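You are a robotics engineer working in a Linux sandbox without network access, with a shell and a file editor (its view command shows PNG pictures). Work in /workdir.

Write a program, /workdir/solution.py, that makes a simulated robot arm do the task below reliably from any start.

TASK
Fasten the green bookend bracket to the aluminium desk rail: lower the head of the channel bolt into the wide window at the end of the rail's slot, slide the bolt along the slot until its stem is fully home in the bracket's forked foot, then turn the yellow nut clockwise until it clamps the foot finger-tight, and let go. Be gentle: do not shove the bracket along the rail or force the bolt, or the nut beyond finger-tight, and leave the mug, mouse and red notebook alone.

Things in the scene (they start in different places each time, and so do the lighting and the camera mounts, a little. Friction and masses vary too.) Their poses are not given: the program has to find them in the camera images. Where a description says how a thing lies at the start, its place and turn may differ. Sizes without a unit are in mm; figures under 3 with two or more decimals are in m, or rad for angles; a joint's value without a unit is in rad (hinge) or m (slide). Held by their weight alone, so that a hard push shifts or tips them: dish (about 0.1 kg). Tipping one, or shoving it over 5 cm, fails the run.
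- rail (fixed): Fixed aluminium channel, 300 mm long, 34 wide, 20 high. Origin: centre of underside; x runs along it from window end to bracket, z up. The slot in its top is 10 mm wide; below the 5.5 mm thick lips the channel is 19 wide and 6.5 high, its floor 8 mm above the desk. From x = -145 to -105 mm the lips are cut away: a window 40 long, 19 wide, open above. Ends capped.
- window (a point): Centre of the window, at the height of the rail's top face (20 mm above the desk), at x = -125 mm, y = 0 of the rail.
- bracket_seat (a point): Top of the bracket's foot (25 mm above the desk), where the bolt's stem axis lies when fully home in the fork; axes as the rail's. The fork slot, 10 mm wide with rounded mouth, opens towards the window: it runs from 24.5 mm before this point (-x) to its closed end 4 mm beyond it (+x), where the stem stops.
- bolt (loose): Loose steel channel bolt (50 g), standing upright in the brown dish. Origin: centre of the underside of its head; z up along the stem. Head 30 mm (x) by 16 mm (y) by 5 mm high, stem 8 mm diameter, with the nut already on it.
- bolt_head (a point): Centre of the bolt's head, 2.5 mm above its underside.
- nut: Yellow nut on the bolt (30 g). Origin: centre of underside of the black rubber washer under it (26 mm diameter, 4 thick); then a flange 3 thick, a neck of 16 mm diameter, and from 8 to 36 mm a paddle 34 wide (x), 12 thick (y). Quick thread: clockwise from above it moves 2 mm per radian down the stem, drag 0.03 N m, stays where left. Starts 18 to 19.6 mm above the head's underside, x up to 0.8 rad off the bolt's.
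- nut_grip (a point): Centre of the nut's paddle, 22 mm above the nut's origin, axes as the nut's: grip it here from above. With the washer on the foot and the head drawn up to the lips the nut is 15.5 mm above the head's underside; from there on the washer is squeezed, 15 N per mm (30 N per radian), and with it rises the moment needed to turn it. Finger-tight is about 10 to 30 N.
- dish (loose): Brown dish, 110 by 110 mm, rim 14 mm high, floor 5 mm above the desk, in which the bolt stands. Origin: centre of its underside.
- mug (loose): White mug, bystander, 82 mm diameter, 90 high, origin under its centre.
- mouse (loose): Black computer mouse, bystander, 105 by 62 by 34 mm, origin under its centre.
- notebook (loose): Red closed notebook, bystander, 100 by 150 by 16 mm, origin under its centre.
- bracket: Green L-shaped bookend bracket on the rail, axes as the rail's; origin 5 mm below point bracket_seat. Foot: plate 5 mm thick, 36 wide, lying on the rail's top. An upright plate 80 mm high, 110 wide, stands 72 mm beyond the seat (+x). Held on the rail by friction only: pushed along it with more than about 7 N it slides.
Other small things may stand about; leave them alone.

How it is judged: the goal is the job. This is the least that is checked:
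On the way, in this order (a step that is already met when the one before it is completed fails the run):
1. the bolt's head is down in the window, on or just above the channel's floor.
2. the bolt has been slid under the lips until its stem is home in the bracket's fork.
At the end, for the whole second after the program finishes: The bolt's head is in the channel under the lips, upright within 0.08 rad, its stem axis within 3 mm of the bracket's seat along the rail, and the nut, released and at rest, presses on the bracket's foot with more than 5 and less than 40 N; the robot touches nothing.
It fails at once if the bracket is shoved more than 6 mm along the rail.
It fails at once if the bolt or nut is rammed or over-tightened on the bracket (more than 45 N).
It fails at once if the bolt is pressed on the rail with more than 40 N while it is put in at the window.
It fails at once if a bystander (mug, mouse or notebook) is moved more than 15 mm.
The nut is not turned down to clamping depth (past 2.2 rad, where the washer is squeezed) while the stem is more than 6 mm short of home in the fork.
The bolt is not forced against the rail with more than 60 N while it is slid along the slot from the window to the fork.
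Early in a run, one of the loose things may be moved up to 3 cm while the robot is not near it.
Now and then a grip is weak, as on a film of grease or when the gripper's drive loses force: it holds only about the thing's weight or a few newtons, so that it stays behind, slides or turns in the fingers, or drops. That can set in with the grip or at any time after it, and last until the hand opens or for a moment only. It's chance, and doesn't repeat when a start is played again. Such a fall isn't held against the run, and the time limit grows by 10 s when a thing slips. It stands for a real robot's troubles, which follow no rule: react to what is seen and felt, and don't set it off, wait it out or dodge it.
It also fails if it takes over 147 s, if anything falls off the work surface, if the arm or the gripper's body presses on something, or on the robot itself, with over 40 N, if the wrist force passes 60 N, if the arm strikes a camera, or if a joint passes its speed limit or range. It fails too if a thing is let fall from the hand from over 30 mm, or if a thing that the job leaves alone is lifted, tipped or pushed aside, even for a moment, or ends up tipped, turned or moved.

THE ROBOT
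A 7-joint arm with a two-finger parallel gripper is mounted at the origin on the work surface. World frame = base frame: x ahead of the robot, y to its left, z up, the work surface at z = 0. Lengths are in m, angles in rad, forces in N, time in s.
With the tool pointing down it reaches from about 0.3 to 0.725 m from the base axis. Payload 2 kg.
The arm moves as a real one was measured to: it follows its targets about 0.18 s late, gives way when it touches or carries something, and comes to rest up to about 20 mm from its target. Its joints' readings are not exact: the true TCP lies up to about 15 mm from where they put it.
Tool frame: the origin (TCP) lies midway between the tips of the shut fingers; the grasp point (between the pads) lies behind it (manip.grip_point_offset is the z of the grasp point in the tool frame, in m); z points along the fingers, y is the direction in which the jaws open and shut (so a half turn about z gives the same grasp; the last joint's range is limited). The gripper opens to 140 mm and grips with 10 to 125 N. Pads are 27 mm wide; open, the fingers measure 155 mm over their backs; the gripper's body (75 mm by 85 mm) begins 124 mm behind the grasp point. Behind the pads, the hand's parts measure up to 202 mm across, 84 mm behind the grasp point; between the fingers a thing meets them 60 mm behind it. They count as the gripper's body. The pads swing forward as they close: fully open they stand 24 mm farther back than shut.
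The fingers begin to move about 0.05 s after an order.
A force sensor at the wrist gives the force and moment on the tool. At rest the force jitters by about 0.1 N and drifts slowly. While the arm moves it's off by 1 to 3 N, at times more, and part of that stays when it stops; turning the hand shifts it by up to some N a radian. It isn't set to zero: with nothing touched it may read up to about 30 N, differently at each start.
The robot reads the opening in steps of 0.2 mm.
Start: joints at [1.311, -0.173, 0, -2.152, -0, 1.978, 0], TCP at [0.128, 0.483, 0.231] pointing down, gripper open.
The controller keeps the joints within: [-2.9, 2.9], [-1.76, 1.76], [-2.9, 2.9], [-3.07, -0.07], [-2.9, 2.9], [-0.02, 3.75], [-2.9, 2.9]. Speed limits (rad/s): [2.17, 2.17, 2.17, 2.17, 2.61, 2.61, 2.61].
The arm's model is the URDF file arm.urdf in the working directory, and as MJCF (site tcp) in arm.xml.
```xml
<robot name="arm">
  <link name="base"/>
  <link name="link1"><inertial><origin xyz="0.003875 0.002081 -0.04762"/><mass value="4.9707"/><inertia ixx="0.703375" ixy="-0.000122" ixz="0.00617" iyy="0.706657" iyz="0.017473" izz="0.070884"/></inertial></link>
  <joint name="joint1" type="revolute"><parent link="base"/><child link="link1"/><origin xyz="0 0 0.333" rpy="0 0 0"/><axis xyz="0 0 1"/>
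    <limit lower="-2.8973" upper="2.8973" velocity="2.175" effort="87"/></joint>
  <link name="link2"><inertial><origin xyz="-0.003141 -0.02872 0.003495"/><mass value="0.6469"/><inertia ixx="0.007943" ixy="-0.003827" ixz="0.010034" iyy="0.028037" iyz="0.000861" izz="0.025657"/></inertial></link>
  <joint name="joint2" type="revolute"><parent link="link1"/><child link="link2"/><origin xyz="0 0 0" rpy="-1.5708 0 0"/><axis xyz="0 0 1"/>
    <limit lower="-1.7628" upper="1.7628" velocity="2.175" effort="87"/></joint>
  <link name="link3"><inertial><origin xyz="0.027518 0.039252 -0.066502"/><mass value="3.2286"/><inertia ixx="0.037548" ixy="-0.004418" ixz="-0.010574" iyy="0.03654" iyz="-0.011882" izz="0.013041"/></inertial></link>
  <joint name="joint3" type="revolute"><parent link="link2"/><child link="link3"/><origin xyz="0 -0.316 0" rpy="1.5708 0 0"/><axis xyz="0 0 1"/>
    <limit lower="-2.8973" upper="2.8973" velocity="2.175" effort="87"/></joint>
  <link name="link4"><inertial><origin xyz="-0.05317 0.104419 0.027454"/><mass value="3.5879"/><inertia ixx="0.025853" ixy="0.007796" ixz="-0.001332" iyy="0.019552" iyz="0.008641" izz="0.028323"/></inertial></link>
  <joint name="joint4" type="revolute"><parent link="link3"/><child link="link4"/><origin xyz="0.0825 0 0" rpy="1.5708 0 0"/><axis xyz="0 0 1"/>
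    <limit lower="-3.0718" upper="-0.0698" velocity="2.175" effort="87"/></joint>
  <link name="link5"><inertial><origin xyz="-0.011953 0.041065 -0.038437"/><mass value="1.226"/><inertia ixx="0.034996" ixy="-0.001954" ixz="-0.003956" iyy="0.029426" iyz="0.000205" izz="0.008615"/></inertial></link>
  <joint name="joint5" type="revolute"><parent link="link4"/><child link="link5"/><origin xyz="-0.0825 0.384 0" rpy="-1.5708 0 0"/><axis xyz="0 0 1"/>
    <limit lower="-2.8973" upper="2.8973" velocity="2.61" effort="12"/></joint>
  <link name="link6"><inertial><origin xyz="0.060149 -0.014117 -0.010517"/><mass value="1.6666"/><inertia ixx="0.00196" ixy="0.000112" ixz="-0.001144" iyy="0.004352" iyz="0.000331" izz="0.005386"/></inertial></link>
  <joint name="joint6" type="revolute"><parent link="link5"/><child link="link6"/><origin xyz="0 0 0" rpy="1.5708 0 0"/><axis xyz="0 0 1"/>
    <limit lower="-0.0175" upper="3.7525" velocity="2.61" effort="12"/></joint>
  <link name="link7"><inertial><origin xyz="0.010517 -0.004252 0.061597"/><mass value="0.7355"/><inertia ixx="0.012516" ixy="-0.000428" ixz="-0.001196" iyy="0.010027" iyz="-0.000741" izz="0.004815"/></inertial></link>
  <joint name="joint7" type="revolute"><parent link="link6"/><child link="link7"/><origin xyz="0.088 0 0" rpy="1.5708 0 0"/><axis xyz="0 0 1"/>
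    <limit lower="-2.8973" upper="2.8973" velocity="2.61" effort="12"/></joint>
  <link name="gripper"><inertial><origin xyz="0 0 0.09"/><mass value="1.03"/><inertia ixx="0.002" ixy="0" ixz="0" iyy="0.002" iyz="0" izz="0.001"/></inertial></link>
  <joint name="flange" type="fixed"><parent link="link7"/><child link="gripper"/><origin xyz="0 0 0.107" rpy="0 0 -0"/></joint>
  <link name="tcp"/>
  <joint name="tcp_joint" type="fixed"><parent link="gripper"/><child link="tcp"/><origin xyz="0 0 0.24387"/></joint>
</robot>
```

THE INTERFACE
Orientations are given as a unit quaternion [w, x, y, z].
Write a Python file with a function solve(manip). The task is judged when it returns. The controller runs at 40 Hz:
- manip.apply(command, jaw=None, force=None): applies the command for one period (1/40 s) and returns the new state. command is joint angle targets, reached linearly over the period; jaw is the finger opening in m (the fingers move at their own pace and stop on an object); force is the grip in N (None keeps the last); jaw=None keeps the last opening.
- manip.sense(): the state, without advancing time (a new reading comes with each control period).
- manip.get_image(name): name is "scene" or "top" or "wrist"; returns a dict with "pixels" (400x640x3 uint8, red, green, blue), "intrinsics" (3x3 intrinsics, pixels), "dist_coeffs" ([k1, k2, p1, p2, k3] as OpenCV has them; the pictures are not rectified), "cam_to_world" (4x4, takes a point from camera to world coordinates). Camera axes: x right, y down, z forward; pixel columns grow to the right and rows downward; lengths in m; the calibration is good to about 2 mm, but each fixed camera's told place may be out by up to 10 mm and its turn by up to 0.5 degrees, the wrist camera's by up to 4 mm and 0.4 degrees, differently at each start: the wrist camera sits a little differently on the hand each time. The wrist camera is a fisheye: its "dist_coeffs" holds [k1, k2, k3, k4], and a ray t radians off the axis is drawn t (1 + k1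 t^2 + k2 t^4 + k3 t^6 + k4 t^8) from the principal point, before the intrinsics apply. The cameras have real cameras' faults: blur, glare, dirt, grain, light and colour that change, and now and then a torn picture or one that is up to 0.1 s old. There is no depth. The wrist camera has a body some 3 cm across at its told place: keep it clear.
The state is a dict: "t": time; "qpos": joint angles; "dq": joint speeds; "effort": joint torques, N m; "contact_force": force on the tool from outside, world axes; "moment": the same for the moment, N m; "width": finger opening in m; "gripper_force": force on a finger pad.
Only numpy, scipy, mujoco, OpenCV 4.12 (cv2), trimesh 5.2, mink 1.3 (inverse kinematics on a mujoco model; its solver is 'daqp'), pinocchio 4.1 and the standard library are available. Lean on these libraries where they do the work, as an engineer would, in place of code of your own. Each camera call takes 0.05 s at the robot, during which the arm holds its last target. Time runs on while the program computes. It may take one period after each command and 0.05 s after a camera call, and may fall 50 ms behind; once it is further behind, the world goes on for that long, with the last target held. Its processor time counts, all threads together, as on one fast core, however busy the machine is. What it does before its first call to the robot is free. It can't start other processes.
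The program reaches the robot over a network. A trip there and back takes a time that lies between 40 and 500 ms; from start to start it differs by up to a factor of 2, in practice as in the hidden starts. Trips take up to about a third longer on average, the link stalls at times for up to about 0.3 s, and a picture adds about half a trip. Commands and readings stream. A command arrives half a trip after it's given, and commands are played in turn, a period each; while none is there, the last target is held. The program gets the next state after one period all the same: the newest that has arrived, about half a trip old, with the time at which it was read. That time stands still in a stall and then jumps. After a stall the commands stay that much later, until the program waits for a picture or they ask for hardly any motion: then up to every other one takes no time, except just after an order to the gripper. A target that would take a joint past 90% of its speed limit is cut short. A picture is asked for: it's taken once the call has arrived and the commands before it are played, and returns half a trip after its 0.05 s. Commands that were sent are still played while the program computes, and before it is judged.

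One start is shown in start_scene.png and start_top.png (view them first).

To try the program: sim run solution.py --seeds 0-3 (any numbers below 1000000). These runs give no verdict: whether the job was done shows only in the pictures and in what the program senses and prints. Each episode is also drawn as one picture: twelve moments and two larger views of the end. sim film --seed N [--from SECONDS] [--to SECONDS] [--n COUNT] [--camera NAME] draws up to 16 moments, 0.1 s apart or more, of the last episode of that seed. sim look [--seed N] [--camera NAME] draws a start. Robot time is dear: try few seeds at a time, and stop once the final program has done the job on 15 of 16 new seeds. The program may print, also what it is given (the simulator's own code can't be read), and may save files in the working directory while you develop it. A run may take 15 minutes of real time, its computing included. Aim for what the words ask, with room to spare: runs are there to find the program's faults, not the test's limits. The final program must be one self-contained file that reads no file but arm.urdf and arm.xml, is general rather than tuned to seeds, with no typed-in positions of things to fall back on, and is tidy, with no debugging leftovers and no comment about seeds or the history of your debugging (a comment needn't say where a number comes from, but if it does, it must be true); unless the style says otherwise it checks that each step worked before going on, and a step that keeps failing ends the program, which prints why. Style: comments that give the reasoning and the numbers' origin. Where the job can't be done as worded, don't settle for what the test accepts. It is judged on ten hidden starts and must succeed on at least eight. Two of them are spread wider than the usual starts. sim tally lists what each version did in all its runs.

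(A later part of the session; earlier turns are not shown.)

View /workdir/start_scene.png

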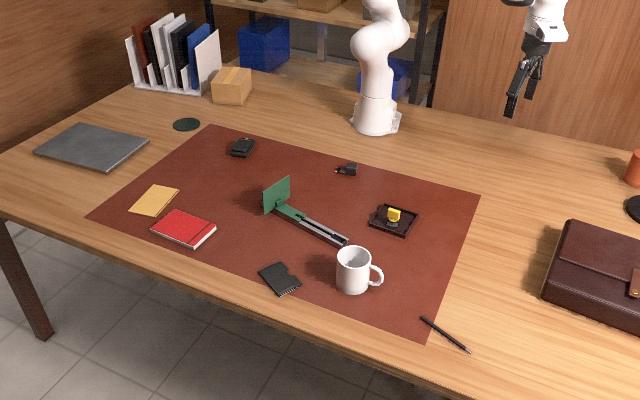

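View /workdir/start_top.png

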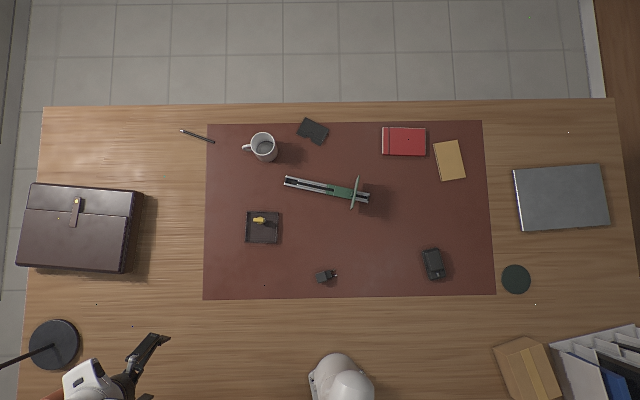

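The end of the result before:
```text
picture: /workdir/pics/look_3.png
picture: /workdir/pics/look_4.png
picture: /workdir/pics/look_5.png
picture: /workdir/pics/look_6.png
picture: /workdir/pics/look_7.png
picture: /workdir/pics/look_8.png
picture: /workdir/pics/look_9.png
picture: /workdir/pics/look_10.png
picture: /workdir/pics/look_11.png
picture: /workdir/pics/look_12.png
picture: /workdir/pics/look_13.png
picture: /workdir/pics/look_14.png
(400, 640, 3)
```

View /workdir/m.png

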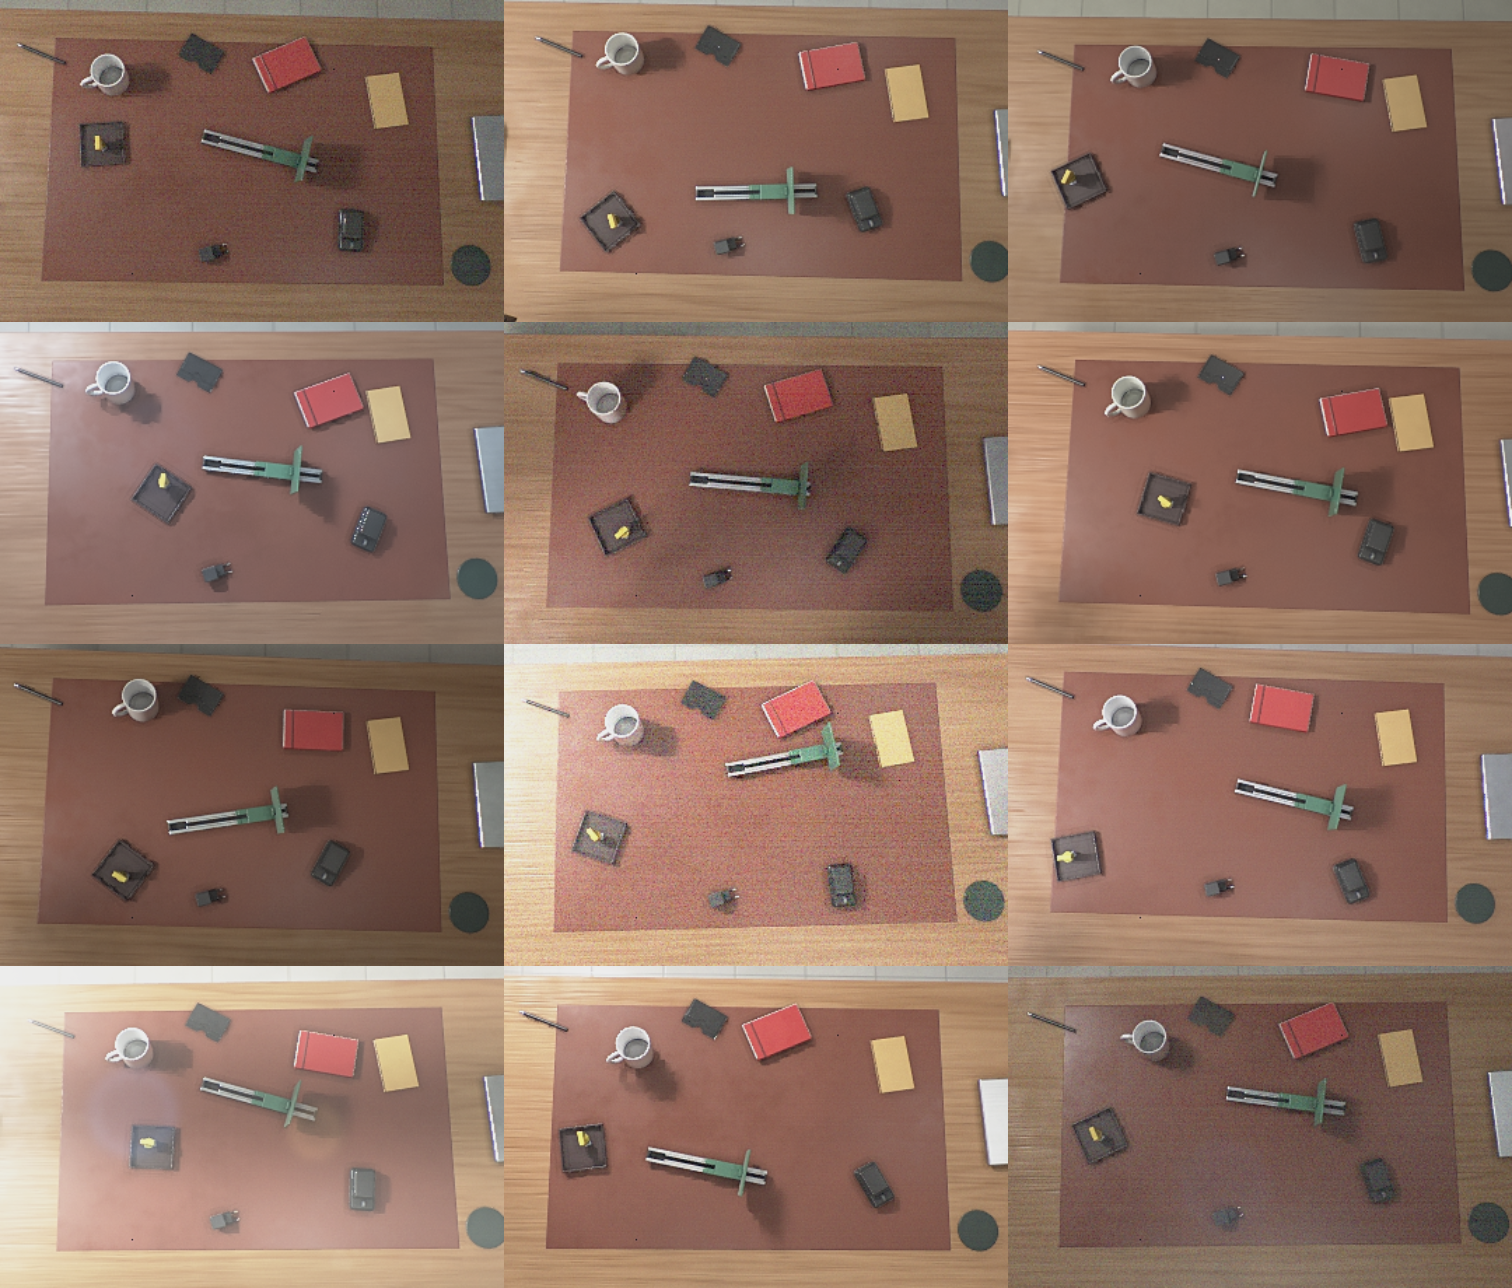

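```bash
mkdir -p /workdir/dev && cd /workdir && cat > dev/probe1.py <<'EOF'
import numpy as np, mujoco, cv2, pickle, time
from scipy.spatial.transform import Rotation as Rot
m=mujoco.MjModel.from_xml_path('arm.xml'); d=mujoco.MjData(m)
def fk(q):
    d.qpos[:]=q; mujoco.mj_kinematics(m,d); mujoco.mj_comPos(m,d)
    T=np.eye(4);T[:3,:3]=d.site_xmat[0].reshape(3,3);T[:3,3]=d.site_xpos[0];return T
def ik(p,R,q):
    q=q.copy()
    for _ in range(6):
        T=fk(q);J=np.zeros((6,7));mujoco.mj_jacSite(m,d,J[:3],J[3:],0)
        e=np.r_[p-T[:3,3],Rot.from_matrix(R@T[:3,:3].T).as_rotvec()]
        J[:,2]=0
        q+=J.T@np.linalg.solve(J@J.T+1e-6*np.eye(6),e)
    return q
def down(y): return Rot.from_euler('z',y).as_matrix()@np.diag([1,-1,-1.])
def ray(im,uv,z):
    n=cv2.undistortPoints(np.array([[uv]],float),np.array(im['intrinsics']),np.array(im['dist_coeffs']))[0,0]
    T=np.array(im['cam_to_world']);r=T[:3,:3]@np.r_[n,1];return T[:3,3]+r*(z-T[2,3])/r[2]
def solve(manip):
    log=[];ims=[]
    s=manip.sense();print(s, manip.grip_point_offset,[a for a in dir(manip) if a[0]!='_'])
    S={'q':np.array(s['qpos'])}
    T=fk(S['q']);S['p']=T[:3,3].copy();S['y']=np.arctan2(T[1,0],T[0,0]);print(T)
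    def step(jaw=None):
        s=manip.apply(S['q'],jaw=jaw);log.append((S['q'].copy(),s));return s
    def snap(n,tag):
        t0=manip.sense()['t'];im=manip.get_image(n);s=manip.sense();ims.append((tag,n,im,s));print(tag,n,t0,s['t'],list(im));return im
    def move(p,y,T,w=1.0):
        p0,y0=S['p'],S['y'];n=int(T*40)
        for i in range(1,n+1):
            u=i/n;u=u*u*(3-2*u)
            S['q']=ik(p0+(p-p0)*u,down(y0+(y-y0)*u),S['q']);step()
        S['p'],S['y']=np.array(p),y
        for i in range(int(w*40)): s=step()
        print('err mm',np.round((fk(s['qpos'])[:3,3]-p)*1e3,2),np.round(s['qpos']-S['q'],4),np.round(s['contact_force'],2),np.round(s['moment'],3))
    for i in range(20):step()
    top=snap('top','start');snap('scene','start');w=snap('wrist','start')
    print(np.linalg.inv(fk(manip.sense()['qpos']))@w['cam_to_world'],w['intrinsics'],w['dist_coeffs'])
    print(top['cam_to_world'],top['intrinsics'],top['dist_coeffs'])
    px=cv2.GaussianBlur(top['pixels'].astype(np.float32),(0,0),1.5)[110:300,190:500]
    yl=np.minimum(px[...,0],px[...,1])-px[...,2]; yl[:,150:]=0; yl[:,:20]=0; yl[:20]=0
    v,u=np.unravel_index(yl.argmax(),yl.shape);nut=ray(top,(u+190,v+110),0.05)
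    g=px[...,1]-np.maximum(px[...,0],px[...,2]);v,u=np.unravel_index(g.argmax(),g.shape);br=ray(top,(u+190,v+110),0.04)
    print(nut,br)
    move(np.r_[nut[:2],0.2],0,3);snap('wrist','nut200')
    move(np.r_[nut[:2],0.12],0,1);snap('wrist','nut120')
    step(0.05)
    move(np.r_[nut[:2],0.08],0,1);snap('wrist','nut80')
    move(np.r_[nut[:2],0.08],1.57,2);snap('wrist','nut80r')
    step(0.012)
    move(np.r_[nut[:2],0.15],1.57,1);snap('wrist','closed')
    c=br+[0,0.12,0]
    move(np.r_[c[:2],0.16],1.57,2);snap('wrist','rail+')
    move(np.r_[c[:2],0.16],0,2);snap('wrist','rail0')
    move(np.r_[c[:2],0.16],-1.57,2);snap('wrist','rail-')
    move(np.r_[c[:2]+[0,0.05],0.07],-1.57,2);snap('wrist','raillow')
    p=S['p'].copy()
    for ax in range(3):
        e=np.eye(3)[ax]*0.02
        move(p+e,-1.57,3,.5);snap('wrist','ax%d'%ax);move(p,-1.57,3,.5);snap('wrist','back%d'%ax)
    move(p,0.5,4);snap('wrist','turn');move(p,-1.57,4);snap('wrist','turnback')
    pickle.dump((log,ims),open('dev/p1.pkl','wb'))
EOF
time sim run dev/probe1.py --seeds 1
```

```text
seed 1: ran (69.58 s, 0.06 s of it while the program computed)
  peaks (forces smoothed over 0.04 s; joint_speed as a share of its limit): {'wrist_N': 0.72, 'joint_speed': 0.45}
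  printed:
    {'t': 0.0, 'qpos': array([ 1.31100439e+00, -1.67573232e-01,  4.77120362e-06, -2.15141917e+00,
            7.02102904e-06,  1.97833432e+00, -1.05311713e-05]), 'dq': array([-0.00064015,  0.00034003,  0.00071129,  0.00042073,  0.00032827,
            0.00050652,  0.00017472]), 'effort': array([ -0.05657456, -26.54316638,  -0.11255351,  24.429803  ,
             0.70994716,   2.70756564,   0.09239766]), 'contact_force': array([ 1.28778316, -8.54854302, -3.83376899]), 'moment': array([-0.09481802,  0.01009588, -0.08611542]), 'gripper_force': 0.0, 'width': 0.139995} -0.0188 ['Unreachable', 'apply', 'get_image', 'grip_point_offset', 'sense']
    [[ 2.56862345e-01  9.66446944e-01 -1.42824349e-03  1.28309231e-01]
     [ 9.66432283e-01 -2.56866316e-01 -5.32333513e-03  4.82765282e-01]
     [-5.51158861e-03 -1.29362704e-05 -9.99984811e-01  2.28406664e-01]
     [ 0.00000000e+00  0.00000000e+00  0.00000000e+00  1.00000000e+00]]
    start top 0.3333 0.8917 ['pixels', 'intrinsics', 'dist_coeffs', 'cam_to_world']
    start scene 0.8917 1.4667 ['pixels', 'intrinsics', 'dist_coeffs', 'cam_to_world']
    start wrist 1.4667 2.075 ['pixels', 'intrinsics', 'dist_coeffs', 'cam_to_world']
    [[ 1.71637561e-04  9.72331547e-01  2.33605078e-01 -7.81515337e-02]
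     [-9.99999941e-01  2.36730302e-04 -2.50605813e-04 -1.21366134e-02]
     [-2.98973338e-04 -2.33605021e-01  9.72331530e-01 -2.22994775e-01]
     [ 0.00000000e+00  0.00000000e+00  0.00000000e+00  1.00000000e+00]] [[419.3   0.  319.5]
     [  0.  419.  199.5]
     [  0.    0.    1. ]] [-0.012  0.     0.     0.   ]
    [[-0.01987525 -0.99060768  0.13528266  0.40322392]
     [-0.99978379  0.02051908  0.0033663   0.05629545]
     [-0.00611056 -0.1351865  -0.99080133  1.21051975]
     [ 0.          0.          0.          1.        ]] [[341.71111111   0.         319.5       ]
     [  0.         341.71111111 199.5       ]
     [  0.           0.           1.        ]] [0. 0. 0. 0. 0.]
    [0.48435925 0.21984889 0.05      ] [ 0.63002919 -0.01596073  0.04      ]
    err mm [-6.64 -1.85 -5.24] [ 0.0043 -0.0083 -0.0024 -0.0218  0.      0.0057 -0.0182] [ 0.3  -8.54 -3.55] [-0.043  0.126 -0.135]
    nut200 wrist 6.075 6.65 ['pixels', 'intrinsics', 'dist_coeffs', 'cam_to_world']
    err mm [-2.28  0.08 -2.96] [ 0.0044  0.0113 -0.0024  0.0095 -0.     -0.0132 -0.0179] [ 0.35 -8.12 -3.57] [-0.011  0.137 -0.137]
    nut120 wrist 8.6667 9.225 ['pixels', 'intrinsics', 'dist_coeffs', 'cam_to_world']
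    err mm [-2.22  0.09 -2.2 ] [ 0.0043  0.0096 -0.0023  0.0099  0.     -0.0145 -0.0179] [ 0.91 -8.16 -3.97] [-0.032  0.114 -0.122]
    nut80 wrist 11.2417 11.85 ['pixels', 'intrinsics', 'dist_coeffs', 'cam_to_world']
    err mm [-2.23  0.07 -2.22] [ 0.0043  0.0096 -0.0024  0.0099  0.     -0.0145  0.0231] [ 1.15 -8.18 -4.03] [-0.121 -0.026 -0.063]
    nut80r wrist 14.8667 15.425 ['pixels', 'intrinsics', 'dist_coeffs', 'cam_to_world']
    err mm [ 1.3   1.74 -9.59] [ 0.0043  0.0137 -0.0024 -0.0105  0.      0.0279  0.0226] [ 1.28 -8.07 -3.66] [-0.148  0.008 -0.039]
    closed wrist 17.45 17.9917 ['pixels', 'intrinsics', 'dist_coeffs', 'cam_to_world']
    err mm [-3.07  2.58 -6.11] [ 0.0072 -0.0096 -0.0024 -0.0316 -0.      0.0288  0.0245] [ 1.23 -8.5  -3.68] [-0.151  0.008 -0.069]
    rail+ wrist 21.0333 21.625 ['pixels', 'intrinsics', 'dist_coeffs', 'cam_to_world']
    err mm [-2.63  1.96 -5.77] [ 0.0062 -0.0095 -0.0024 -0.0308 -0.      0.0287 -0.0172] [ 0.49 -8.26 -3.89] [-0.037  0.177 -0.135]
    rail0 wrist 24.6167 25.1917 ['pixels', 'intrinsics', 'dist_coeffs', 'cam_to_world']
    err mm [-2.68  1.95 -5.76] [ 0.0062 -0.0095 -0.0024 -0.0307 -0.      0.0285 -0.0172] [ 0.98 -7.27 -3.63] [0.116 0.034 0.054]
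    rail- wrist 28.2083 28.775 ['pixels', 'intrinsics', 'dist_coeffs', 'cam_to_world']
    err mm [-2.38 -2.22 -2.99] [-0.0013  0.0099 -0.0011  0.011  -0.     -0.0168 -0.0203] [ 0.45 -7.92 -3.75] [0.113 0.004 0.045]
    raillow wrist 31.8 32.3583 ['pixels', 'intrinsics', 'dist_coeffs', 'cam_to_world']
    err mm [-6.26  1.4  -4.71] [ 0.0053 -0.0099 -0.001  -0.0288  0.      0.0178 -0.0131] [ 0.46 -7.41 -3.8 ] [0.112 0.038 0.037]
    ax0 wrist 35.85 36.4167 ['pixels', 'intrinsics', 'dist_coeffs', 'cam_to_world']
    err mm [ 3.5  -1.1  -8.18] [-0.0018  0.0337 -0.001   0.0341  0.     -0.0158 -0.0202] [ 0.58 -7.42 -3.84] [0.115 0.008 0.059]
    back0 wrist 39.85 40.5 ['pixels', 'intrinsics', 'dist_coeffs', 'cam_to_world']
    err mm [-1.71 -2.39 -8.17] [-0.0018  0.0184 -0.001   0.0101  0.     -0.0074 -0.0207] [ 0.92 -8.1  -3.7 ] [ 0.119 -0.006  0.061]
    ax1 wrist 44.0083 44.6167 ['pixels', 'intrinsics', 'dist_coeffs', 'cam_to_world']
    err mm [ 1.84  4.13 -8.16] [ 0.0066  0.0328 -0.001   0.033   0.     -0.0157  0.0091] [ 0.73 -7.47 -3.37] [0.133 0.012 0.063]
    back1 wrist 48.1 48.6917 ['pixels', 'intrinsics', 'dist_coeffs', 'cam_to_world']
    err mm [ 6.45  5.31 -9.58] [ 0.0066  0.0289 -0.001   0.0172  0.      0.0172  0.0091] [ 0.65 -7.64 -3.62] [0.117 0.032 0.054]
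    ax2 wrist 52.1917 52.7917 ['pixels', 'intrinsics', 'dist_coeffs', 'cam_to_world']
    err mm [-3.42  2.78 -2.01] [ 0.0066  0.0088 -0.0011  0.012   0.     -0.0186  0.0091] [ 0.9  -7.41 -3.83] [ 0.13  -0.007  0.053]
    back2 wrist 56.275 56.9167 ['pixels', 'intrinsics', 'dist_coeffs', 'cam_to_world']
    err mm [-2.52  3.02 -1.82] [ 0.0066  0.0089 -0.0011  0.012  -0.     -0.0158  0.0251] [ 0.74 -8.5  -3.52] [-0.09   0.109 -0.132]
    turn wrist 61.9167 62.4917 ['pixels', 'intrinsics', 'dist_coeffs', 'cam_to_world']
    err mm [-2.57  1.87 -2.12] [ 0.0049  0.0089 -0.001   0.0114  0.     -0.0159 -0.0167] [ 0.38 -7.81 -3.29] [0.125 0.004 0.031]
    turnback wrist 67.4917 68.0417 ['pixels', 'intrinsics', 'dist_coeffs', 'cam_to_world']
seed 1 drawn, picture: /workdir/pics/film_1_1.png
1 run

real	1m21.122s
user	0m0.032s
sys	0m0.005s
```

```bash
cd /workdir && cat > dev/v1.py <<'EOF'
import pickle,cv2,numpy as np
log,ims=pickle.load(open('dev/p1.pkl','rb'))
L=[]
for tag,n,im,s in ims:
    if tag in('nut200','nut120','nut80','nut80r','closed','rail+','rail0','rail-','raillow'):
        x=im['pixels'][...,::-1].copy();cv2.putText(x,tag,(5,20),0,.7,(255,255,255),2);L.append(x)
cv2.imwrite('m.png',np.vstack([np.hstack(L[i:i+3]) for i in range(0,9,3)]))
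EOF
python3 dev/v1.py; python3 -c "import matplotlib"
```

View /workdir/m.png

```text
Traceback (most recent call last):
  File "<string>", line 1, in <module>
    import matplotlib
ModuleNotFoundError: No module named 'matplotlib'
```

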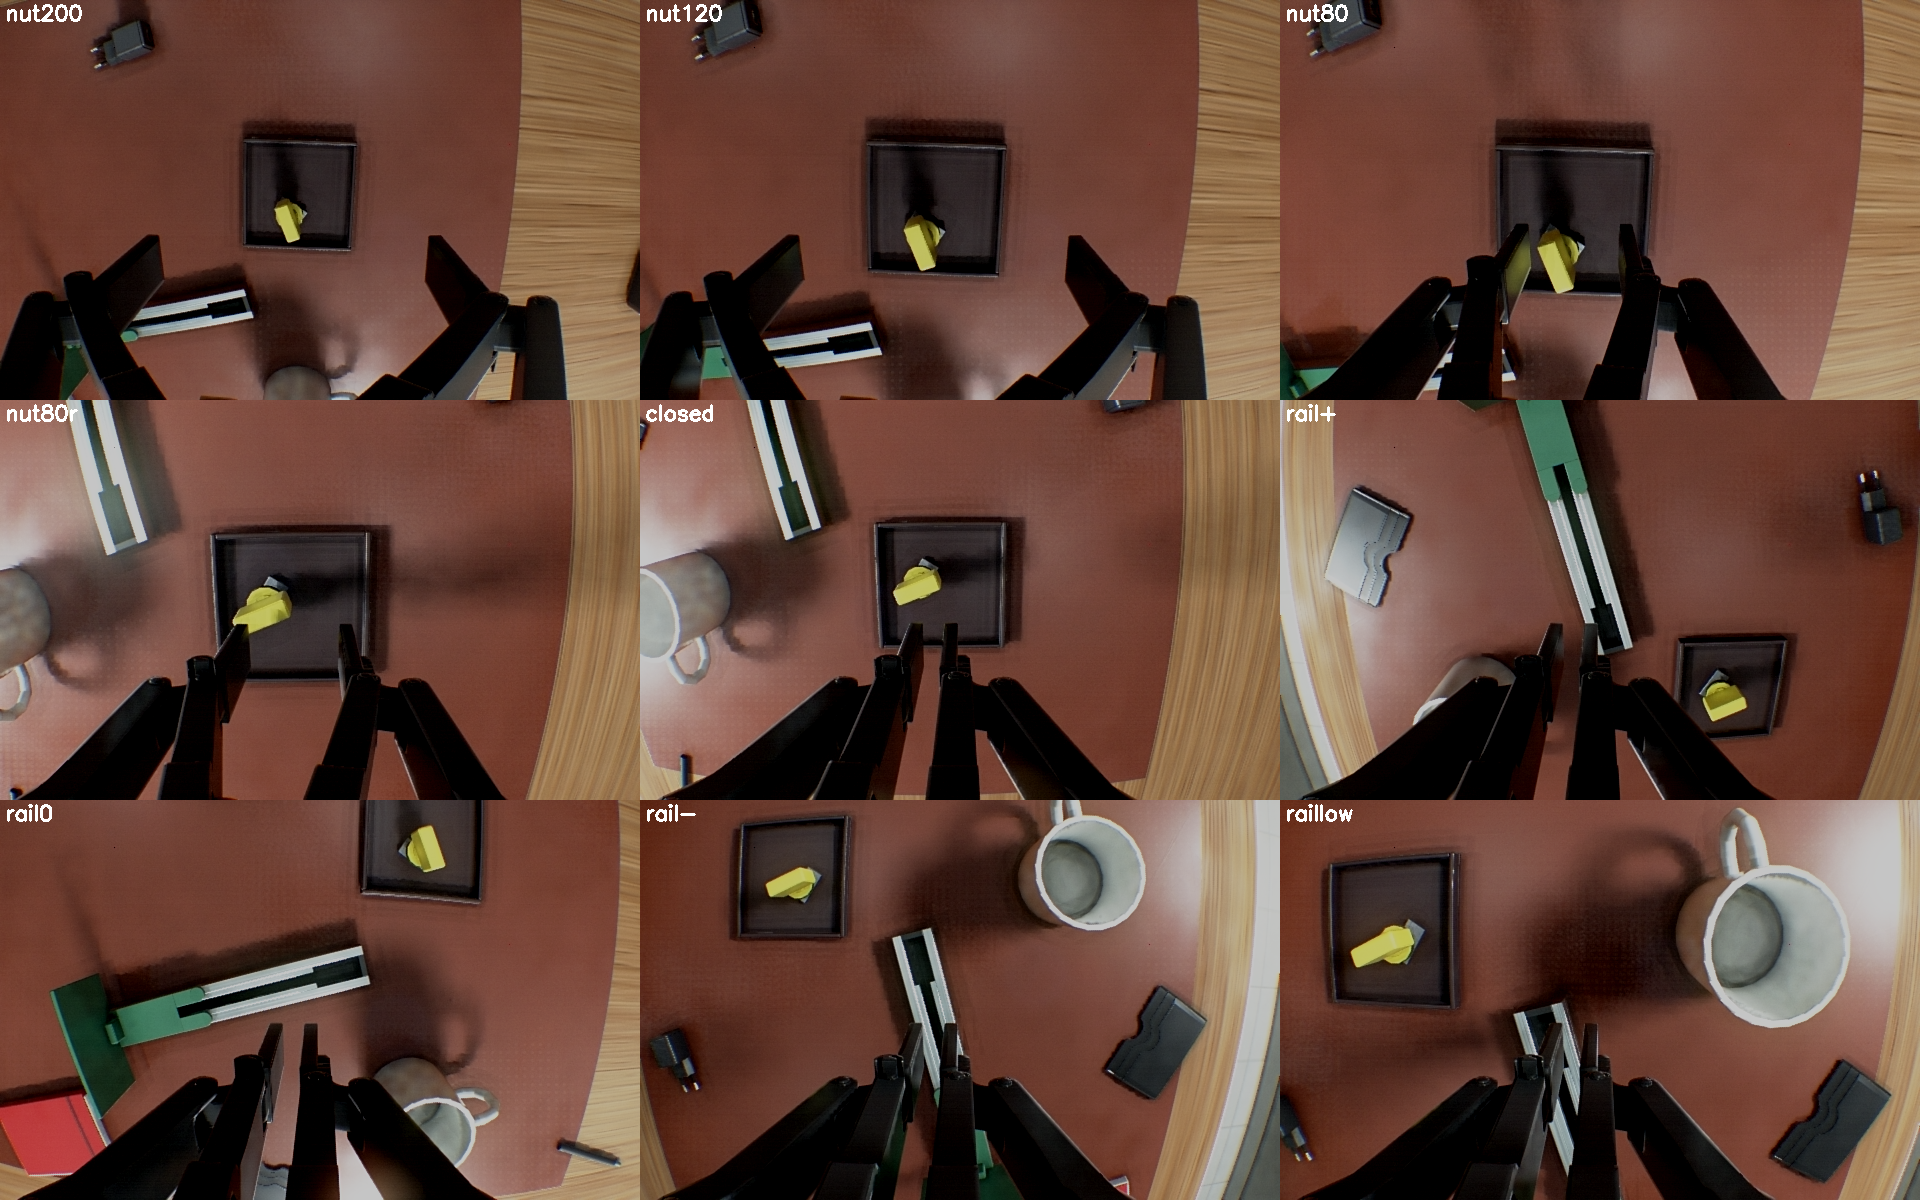

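```bash
cd /workdir && cat > dev/plot.py <<'EOF'
import cv2,numpy as np
COL=[(200,0,0),(0,140,0),(0,0,220),(0,160,200),(180,0,180),(120,120,0),(0,0,0)]
def plot(panels,fn='m.png',W=1700,H=190):
    out=[]
    for title,series in panels:
        im=np.full((H,W,3),255,np.uint8)
        xs=np.concatenate([s[0] for s in series]);ys=np.concatenate([s[1] for s in series])
        x0,x1,y0,y1=xs.min(),xs.max(),ys.min(),ys.max()+1e-9
        X=lambda x:70+(x-x0)/(x1-x0)*(W-80);Y=lambda y:H-18-(y-y0)/(y1-y0)*(H-30)
        def ticks(a,b,n):
            s=10**np.floor(np.log10((b-a)/n));s*=min(k for k in(1,2,5,10) if (b-a)/(s*k)<=n);return np.arange(np.ceil(a/s)*s,b,s)
        for t in ticks(x0,x1,25):
            cv2.line(im,(int(X(t)),0),(int(X(t)),H-15),(225,)*3);cv2.putText(im,'%g'%round(t,5),(int(X(t))-8,H-3),0,.38,(0,0,0))
        for t in ticks(y0,y1,7):
            cv2.line(im,(60,int(Y(t))),(W,int(Y(t))),(225,)*3);cv2.putText(im,'%g'%round(t,6),(2,int(Y(t))+4),0,.38,(0,0,0))
        for i,s in enumerate(series):
            cv2.polylines(im,[np.c_[X(s[0]),Y(s[1])].astype(np.int32)],False,COL[i%7],1,cv2.LINE_AA)
        cv2.putText(im,title,(80,14),0,.5,(0,0,0));out.append(im)
    cv2.imwrite(fn,np.vstack(out))
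EOF
cat > dev/v2.py <<'EOF'
import pickle,numpy as np
from plot import plot
log,ims=pickle.load(open('dev/p1.pkl','rb'))
c=np.array([l[0] for l in log]);g=lambda k:np.array([l[1][k] for l in log]);t=g('t');q=g('qpos')
n=np.arange(len(t))/40
plot([('j%d'%(j+1),[(n[1050:2000],c[1050:2000,j]),(n[1050:2000],q[1050:2000,j])]) for j in (0,1,3,5,6)]+[('dt',[(n[1:],np.diff(t))])],'m.png')
plot([('F',[(n,g('contact_force')[:,k]-g('contact_force')[0,k]) for k in range(3)]),('M',[(n,g('moment')[:,k]) for k in range(3)])]+[('err j%d'%(j+1),[(n[14:],q[14:,j]-c[:-14,j])]) for j in (0,1,3,5,6)],'m2.png')
print(np.round(t[:40],3));print(np.round(q[1400:1410],6))
EOF
python3 dev/v2.py
```

View /workdir/m.png

View /workdir/m2.png

```text
[0.    0.    0.    0.    0.    0.    0.    0.017 0.042 0.067 0.108 0.133
 0.158 0.183 0.208 0.233 0.258 0.283 0.308 0.333 2.1   2.117 2.142 2.167
 2.217 2.242 2.267 2.292 2.317 2.342 2.367 2.392 2.417 2.417 2.425 2.45
 2.475 2.492 2.508 2.533]
[[ 2.585930e-01  4.554930e-01 -1.048000e-03 -1.764610e+00 -1.100000e-05
   2.204428e+00  1.809775e+00]
 [ 2.589490e-01  4.554720e-01 -1.012000e-03 -1.764567e+00 -0.000000e+00
   2.204416e+00  1.810090e+00]
 [ 2.592790e-01  4.554980e-01 -1.058000e-03 -1.764582e+00  1.500000e-05
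   2.204425e+00  1.810432e+00]
 [ 2.595900e-01  4.555460e-01 -1.038000e-03 -1.764554e+00  1.200000e-05
   2.204424e+00  1.810754e+00]
 [ 2.602740e-01  4.554640e-01 -1.032000e-03 -1.764566e+00 -2.900000e-05
   2.204408e+00  1.811441e+00]
 [ 2.605680e-01  4.555300e-01 -1.054000e-03 -1.764554e+00 -6.000000e-06
   2.204409e+00  1.811749e+00]
 [ 2.609050e-01  4.554880e-01 -1.064000e-03 -1.764564e+00 -2.000000e-05
   2.204437e+00  1.812094e+00]
 [ 2.612080e-01  4.554640e-01 -1.051000e-03 -1.764592e+00 -3.500000e-05
   2.204423e+00  1.812398e+00]
 [ 2.615330e-01  4.555110e-01 -1.039000e-03 -1.764577e+00  1.000000e-05
   2.204392e+00  1.812709e+00]
 [ 2.617570e-01  4.554780e-01 -1.022000e-03 -1.764557e+00  3.000000e-05
   2.204423e+00  1.812858e+00]]
```

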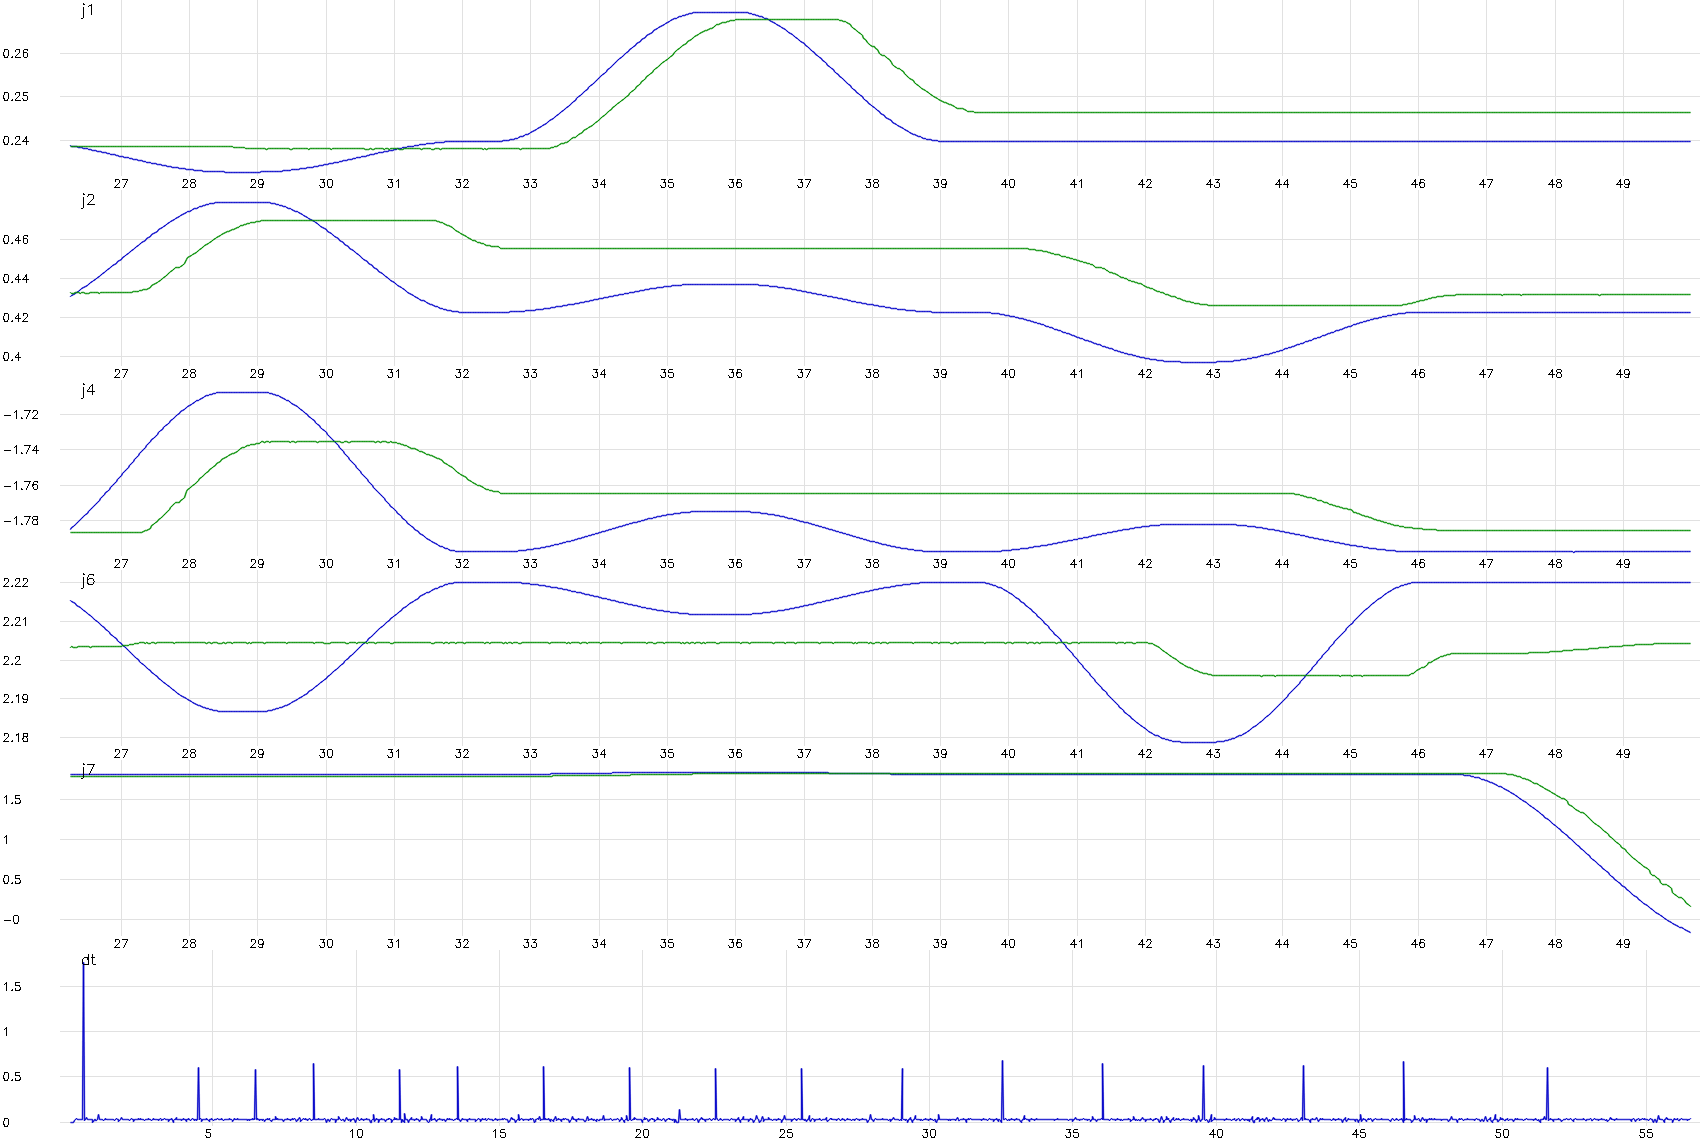

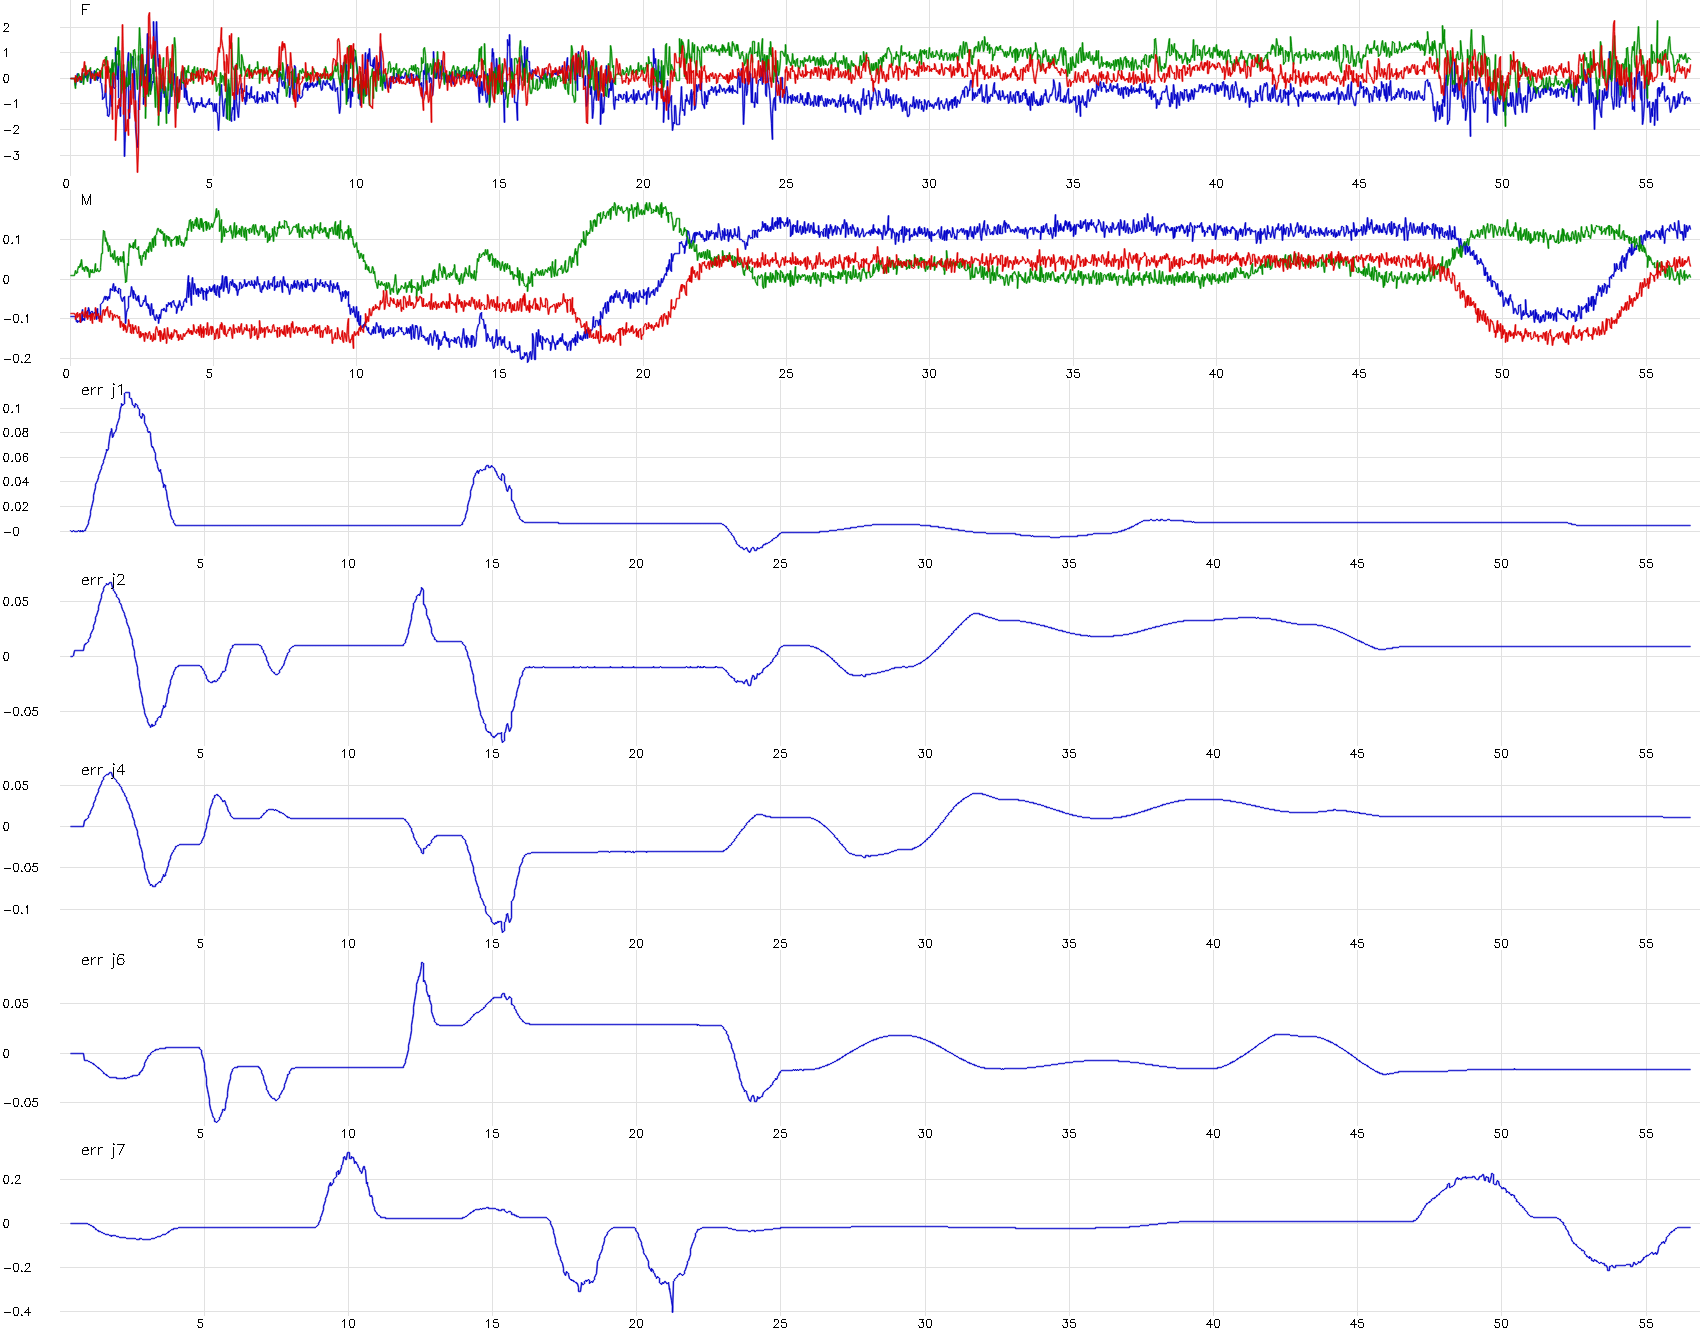

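```bash
cd /workdir && cat > dev/v3.py <<'EOF'
import pickle,numpy as np,mujoco
from plot import plot
np.set_printoptions(precision=3,suppress=True,linewidth=160)
m=mujoco.MjModel.from_xml_path('arm.xml'); d=mujoco.MjData(m)
log,ims=pickle.load(open('dev/p1.pkl','rb'))
c=np.array([l[0] for l in log]);g=lambda k:np.array([l[1][k] for l in log]);t=g('t');q=g('qpos');ef=g('effort');dq=g('dq')
G=[];JJ=[];JF=[]
for x in q:
    d.qpos[:]=x;d.qvel[:]=0;mujoco.mj_forward(m,d);G.append(d.qfrc_bias.copy())
    J=np.zeros((6,7));mujoco.mj_jacSite(m,d,J[:3],J[3:],0);JJ.append(J.copy())
    mujoco.mj_jacBody(m,d,J[:3],J[3:],8);JF.append(J)
G=np.array(G);JJ=np.array(JJ);JF=np.array(JF);r=ef-G
n=np.arange(len(t))/40
plot([('tau-g j%d'%(j+1),[(n,r[:,j])]) for j in range(7)],'m.png')
L=14
e=c[:-L]-q[L:];r=r[L:];dq=dq[L:]
for nm,J in(('tcp',JJ[L:]),('flange',JF[L:])):
  for sel in (np.abs(dq).max(1)<0.004,np.abs(dq).max(1)<0.1):
    A=[];b=[]
    for i in np.where(sel)[0][20:]:
        Jp,Jr=J[i,:3],J[i,3:]
        A.append(np.c_[np.diag(e[i]),Jp.T@Jp@e[i],Jr.T@Jr@e[i],np.eye(7),-np.diag(dq[i]),-Jp.T@Jp@dq[i],-Jr.T@Jr@dq[i]]);b.append(r[i])
    A=np.vstack(A);b=np.hstack(b);x=np.linalg.lstsq(A,b,rcond=None)[0]
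    print(nm,sel.sum(),x[:7],x[7:9],x[9:16],x[16:],(A@x-b).reshape(-1,7).std(0))
EOF
python3 dev/v3.py
```

View /workdir/m.png

```text
tcp 704 [  67.312   52.235   37.509   28.21  -236.315   23.711   17.981] [228.982   3.929] [-0.125 -0.297 -0.147  0.117  0.102  0.005  0.068] [ 33.425  20.71   31.632  21.133  19.349  43.092   3.828 -11.324  -5.133] [0.219 0.29  0.178 0.346 0.112 0.166 0.136]
tcp 1448 [53.171 52.749 64.651 25.585 38.193 25.007 19.13 ] [200.901   2.289] [-0.231 -0.457 -0.233  0.249  0.105  0.064  0.081] [ 14.001  11.5   -10.117   8.468   7.958   6.204   6.24   22.737  -2.108] [0.249 0.298 0.188 0.31  0.117 0.172 0.123]
flange 704 [34.972 30.077 21.818 26.788 -1.188 25.956 11.062] [359.707  11.52 ] [-0.055 -0.108  0.034 -0.031  0.013  0.007  0.046] [ 47.192  45.56  -17.503   2.305   4.186  -0.298   4.68   21.575  -3.853] [0.163 0.184 0.124 0.161 0.074 0.066 0.14 ]
flange 1448 [ 22.238  30.645  33.214  26.81  -49.598  25.295  12.118] [321.23   10.146] [-0.16  -0.274 -0.034  0.07   0.017  0.031  0.056] [  2.857   6.138 -35.139   5.568   0.663   4.348   3.297  59.667   0.905] [0.205 0.235 0.158 0.194 0.075 0.084 0.125]
```

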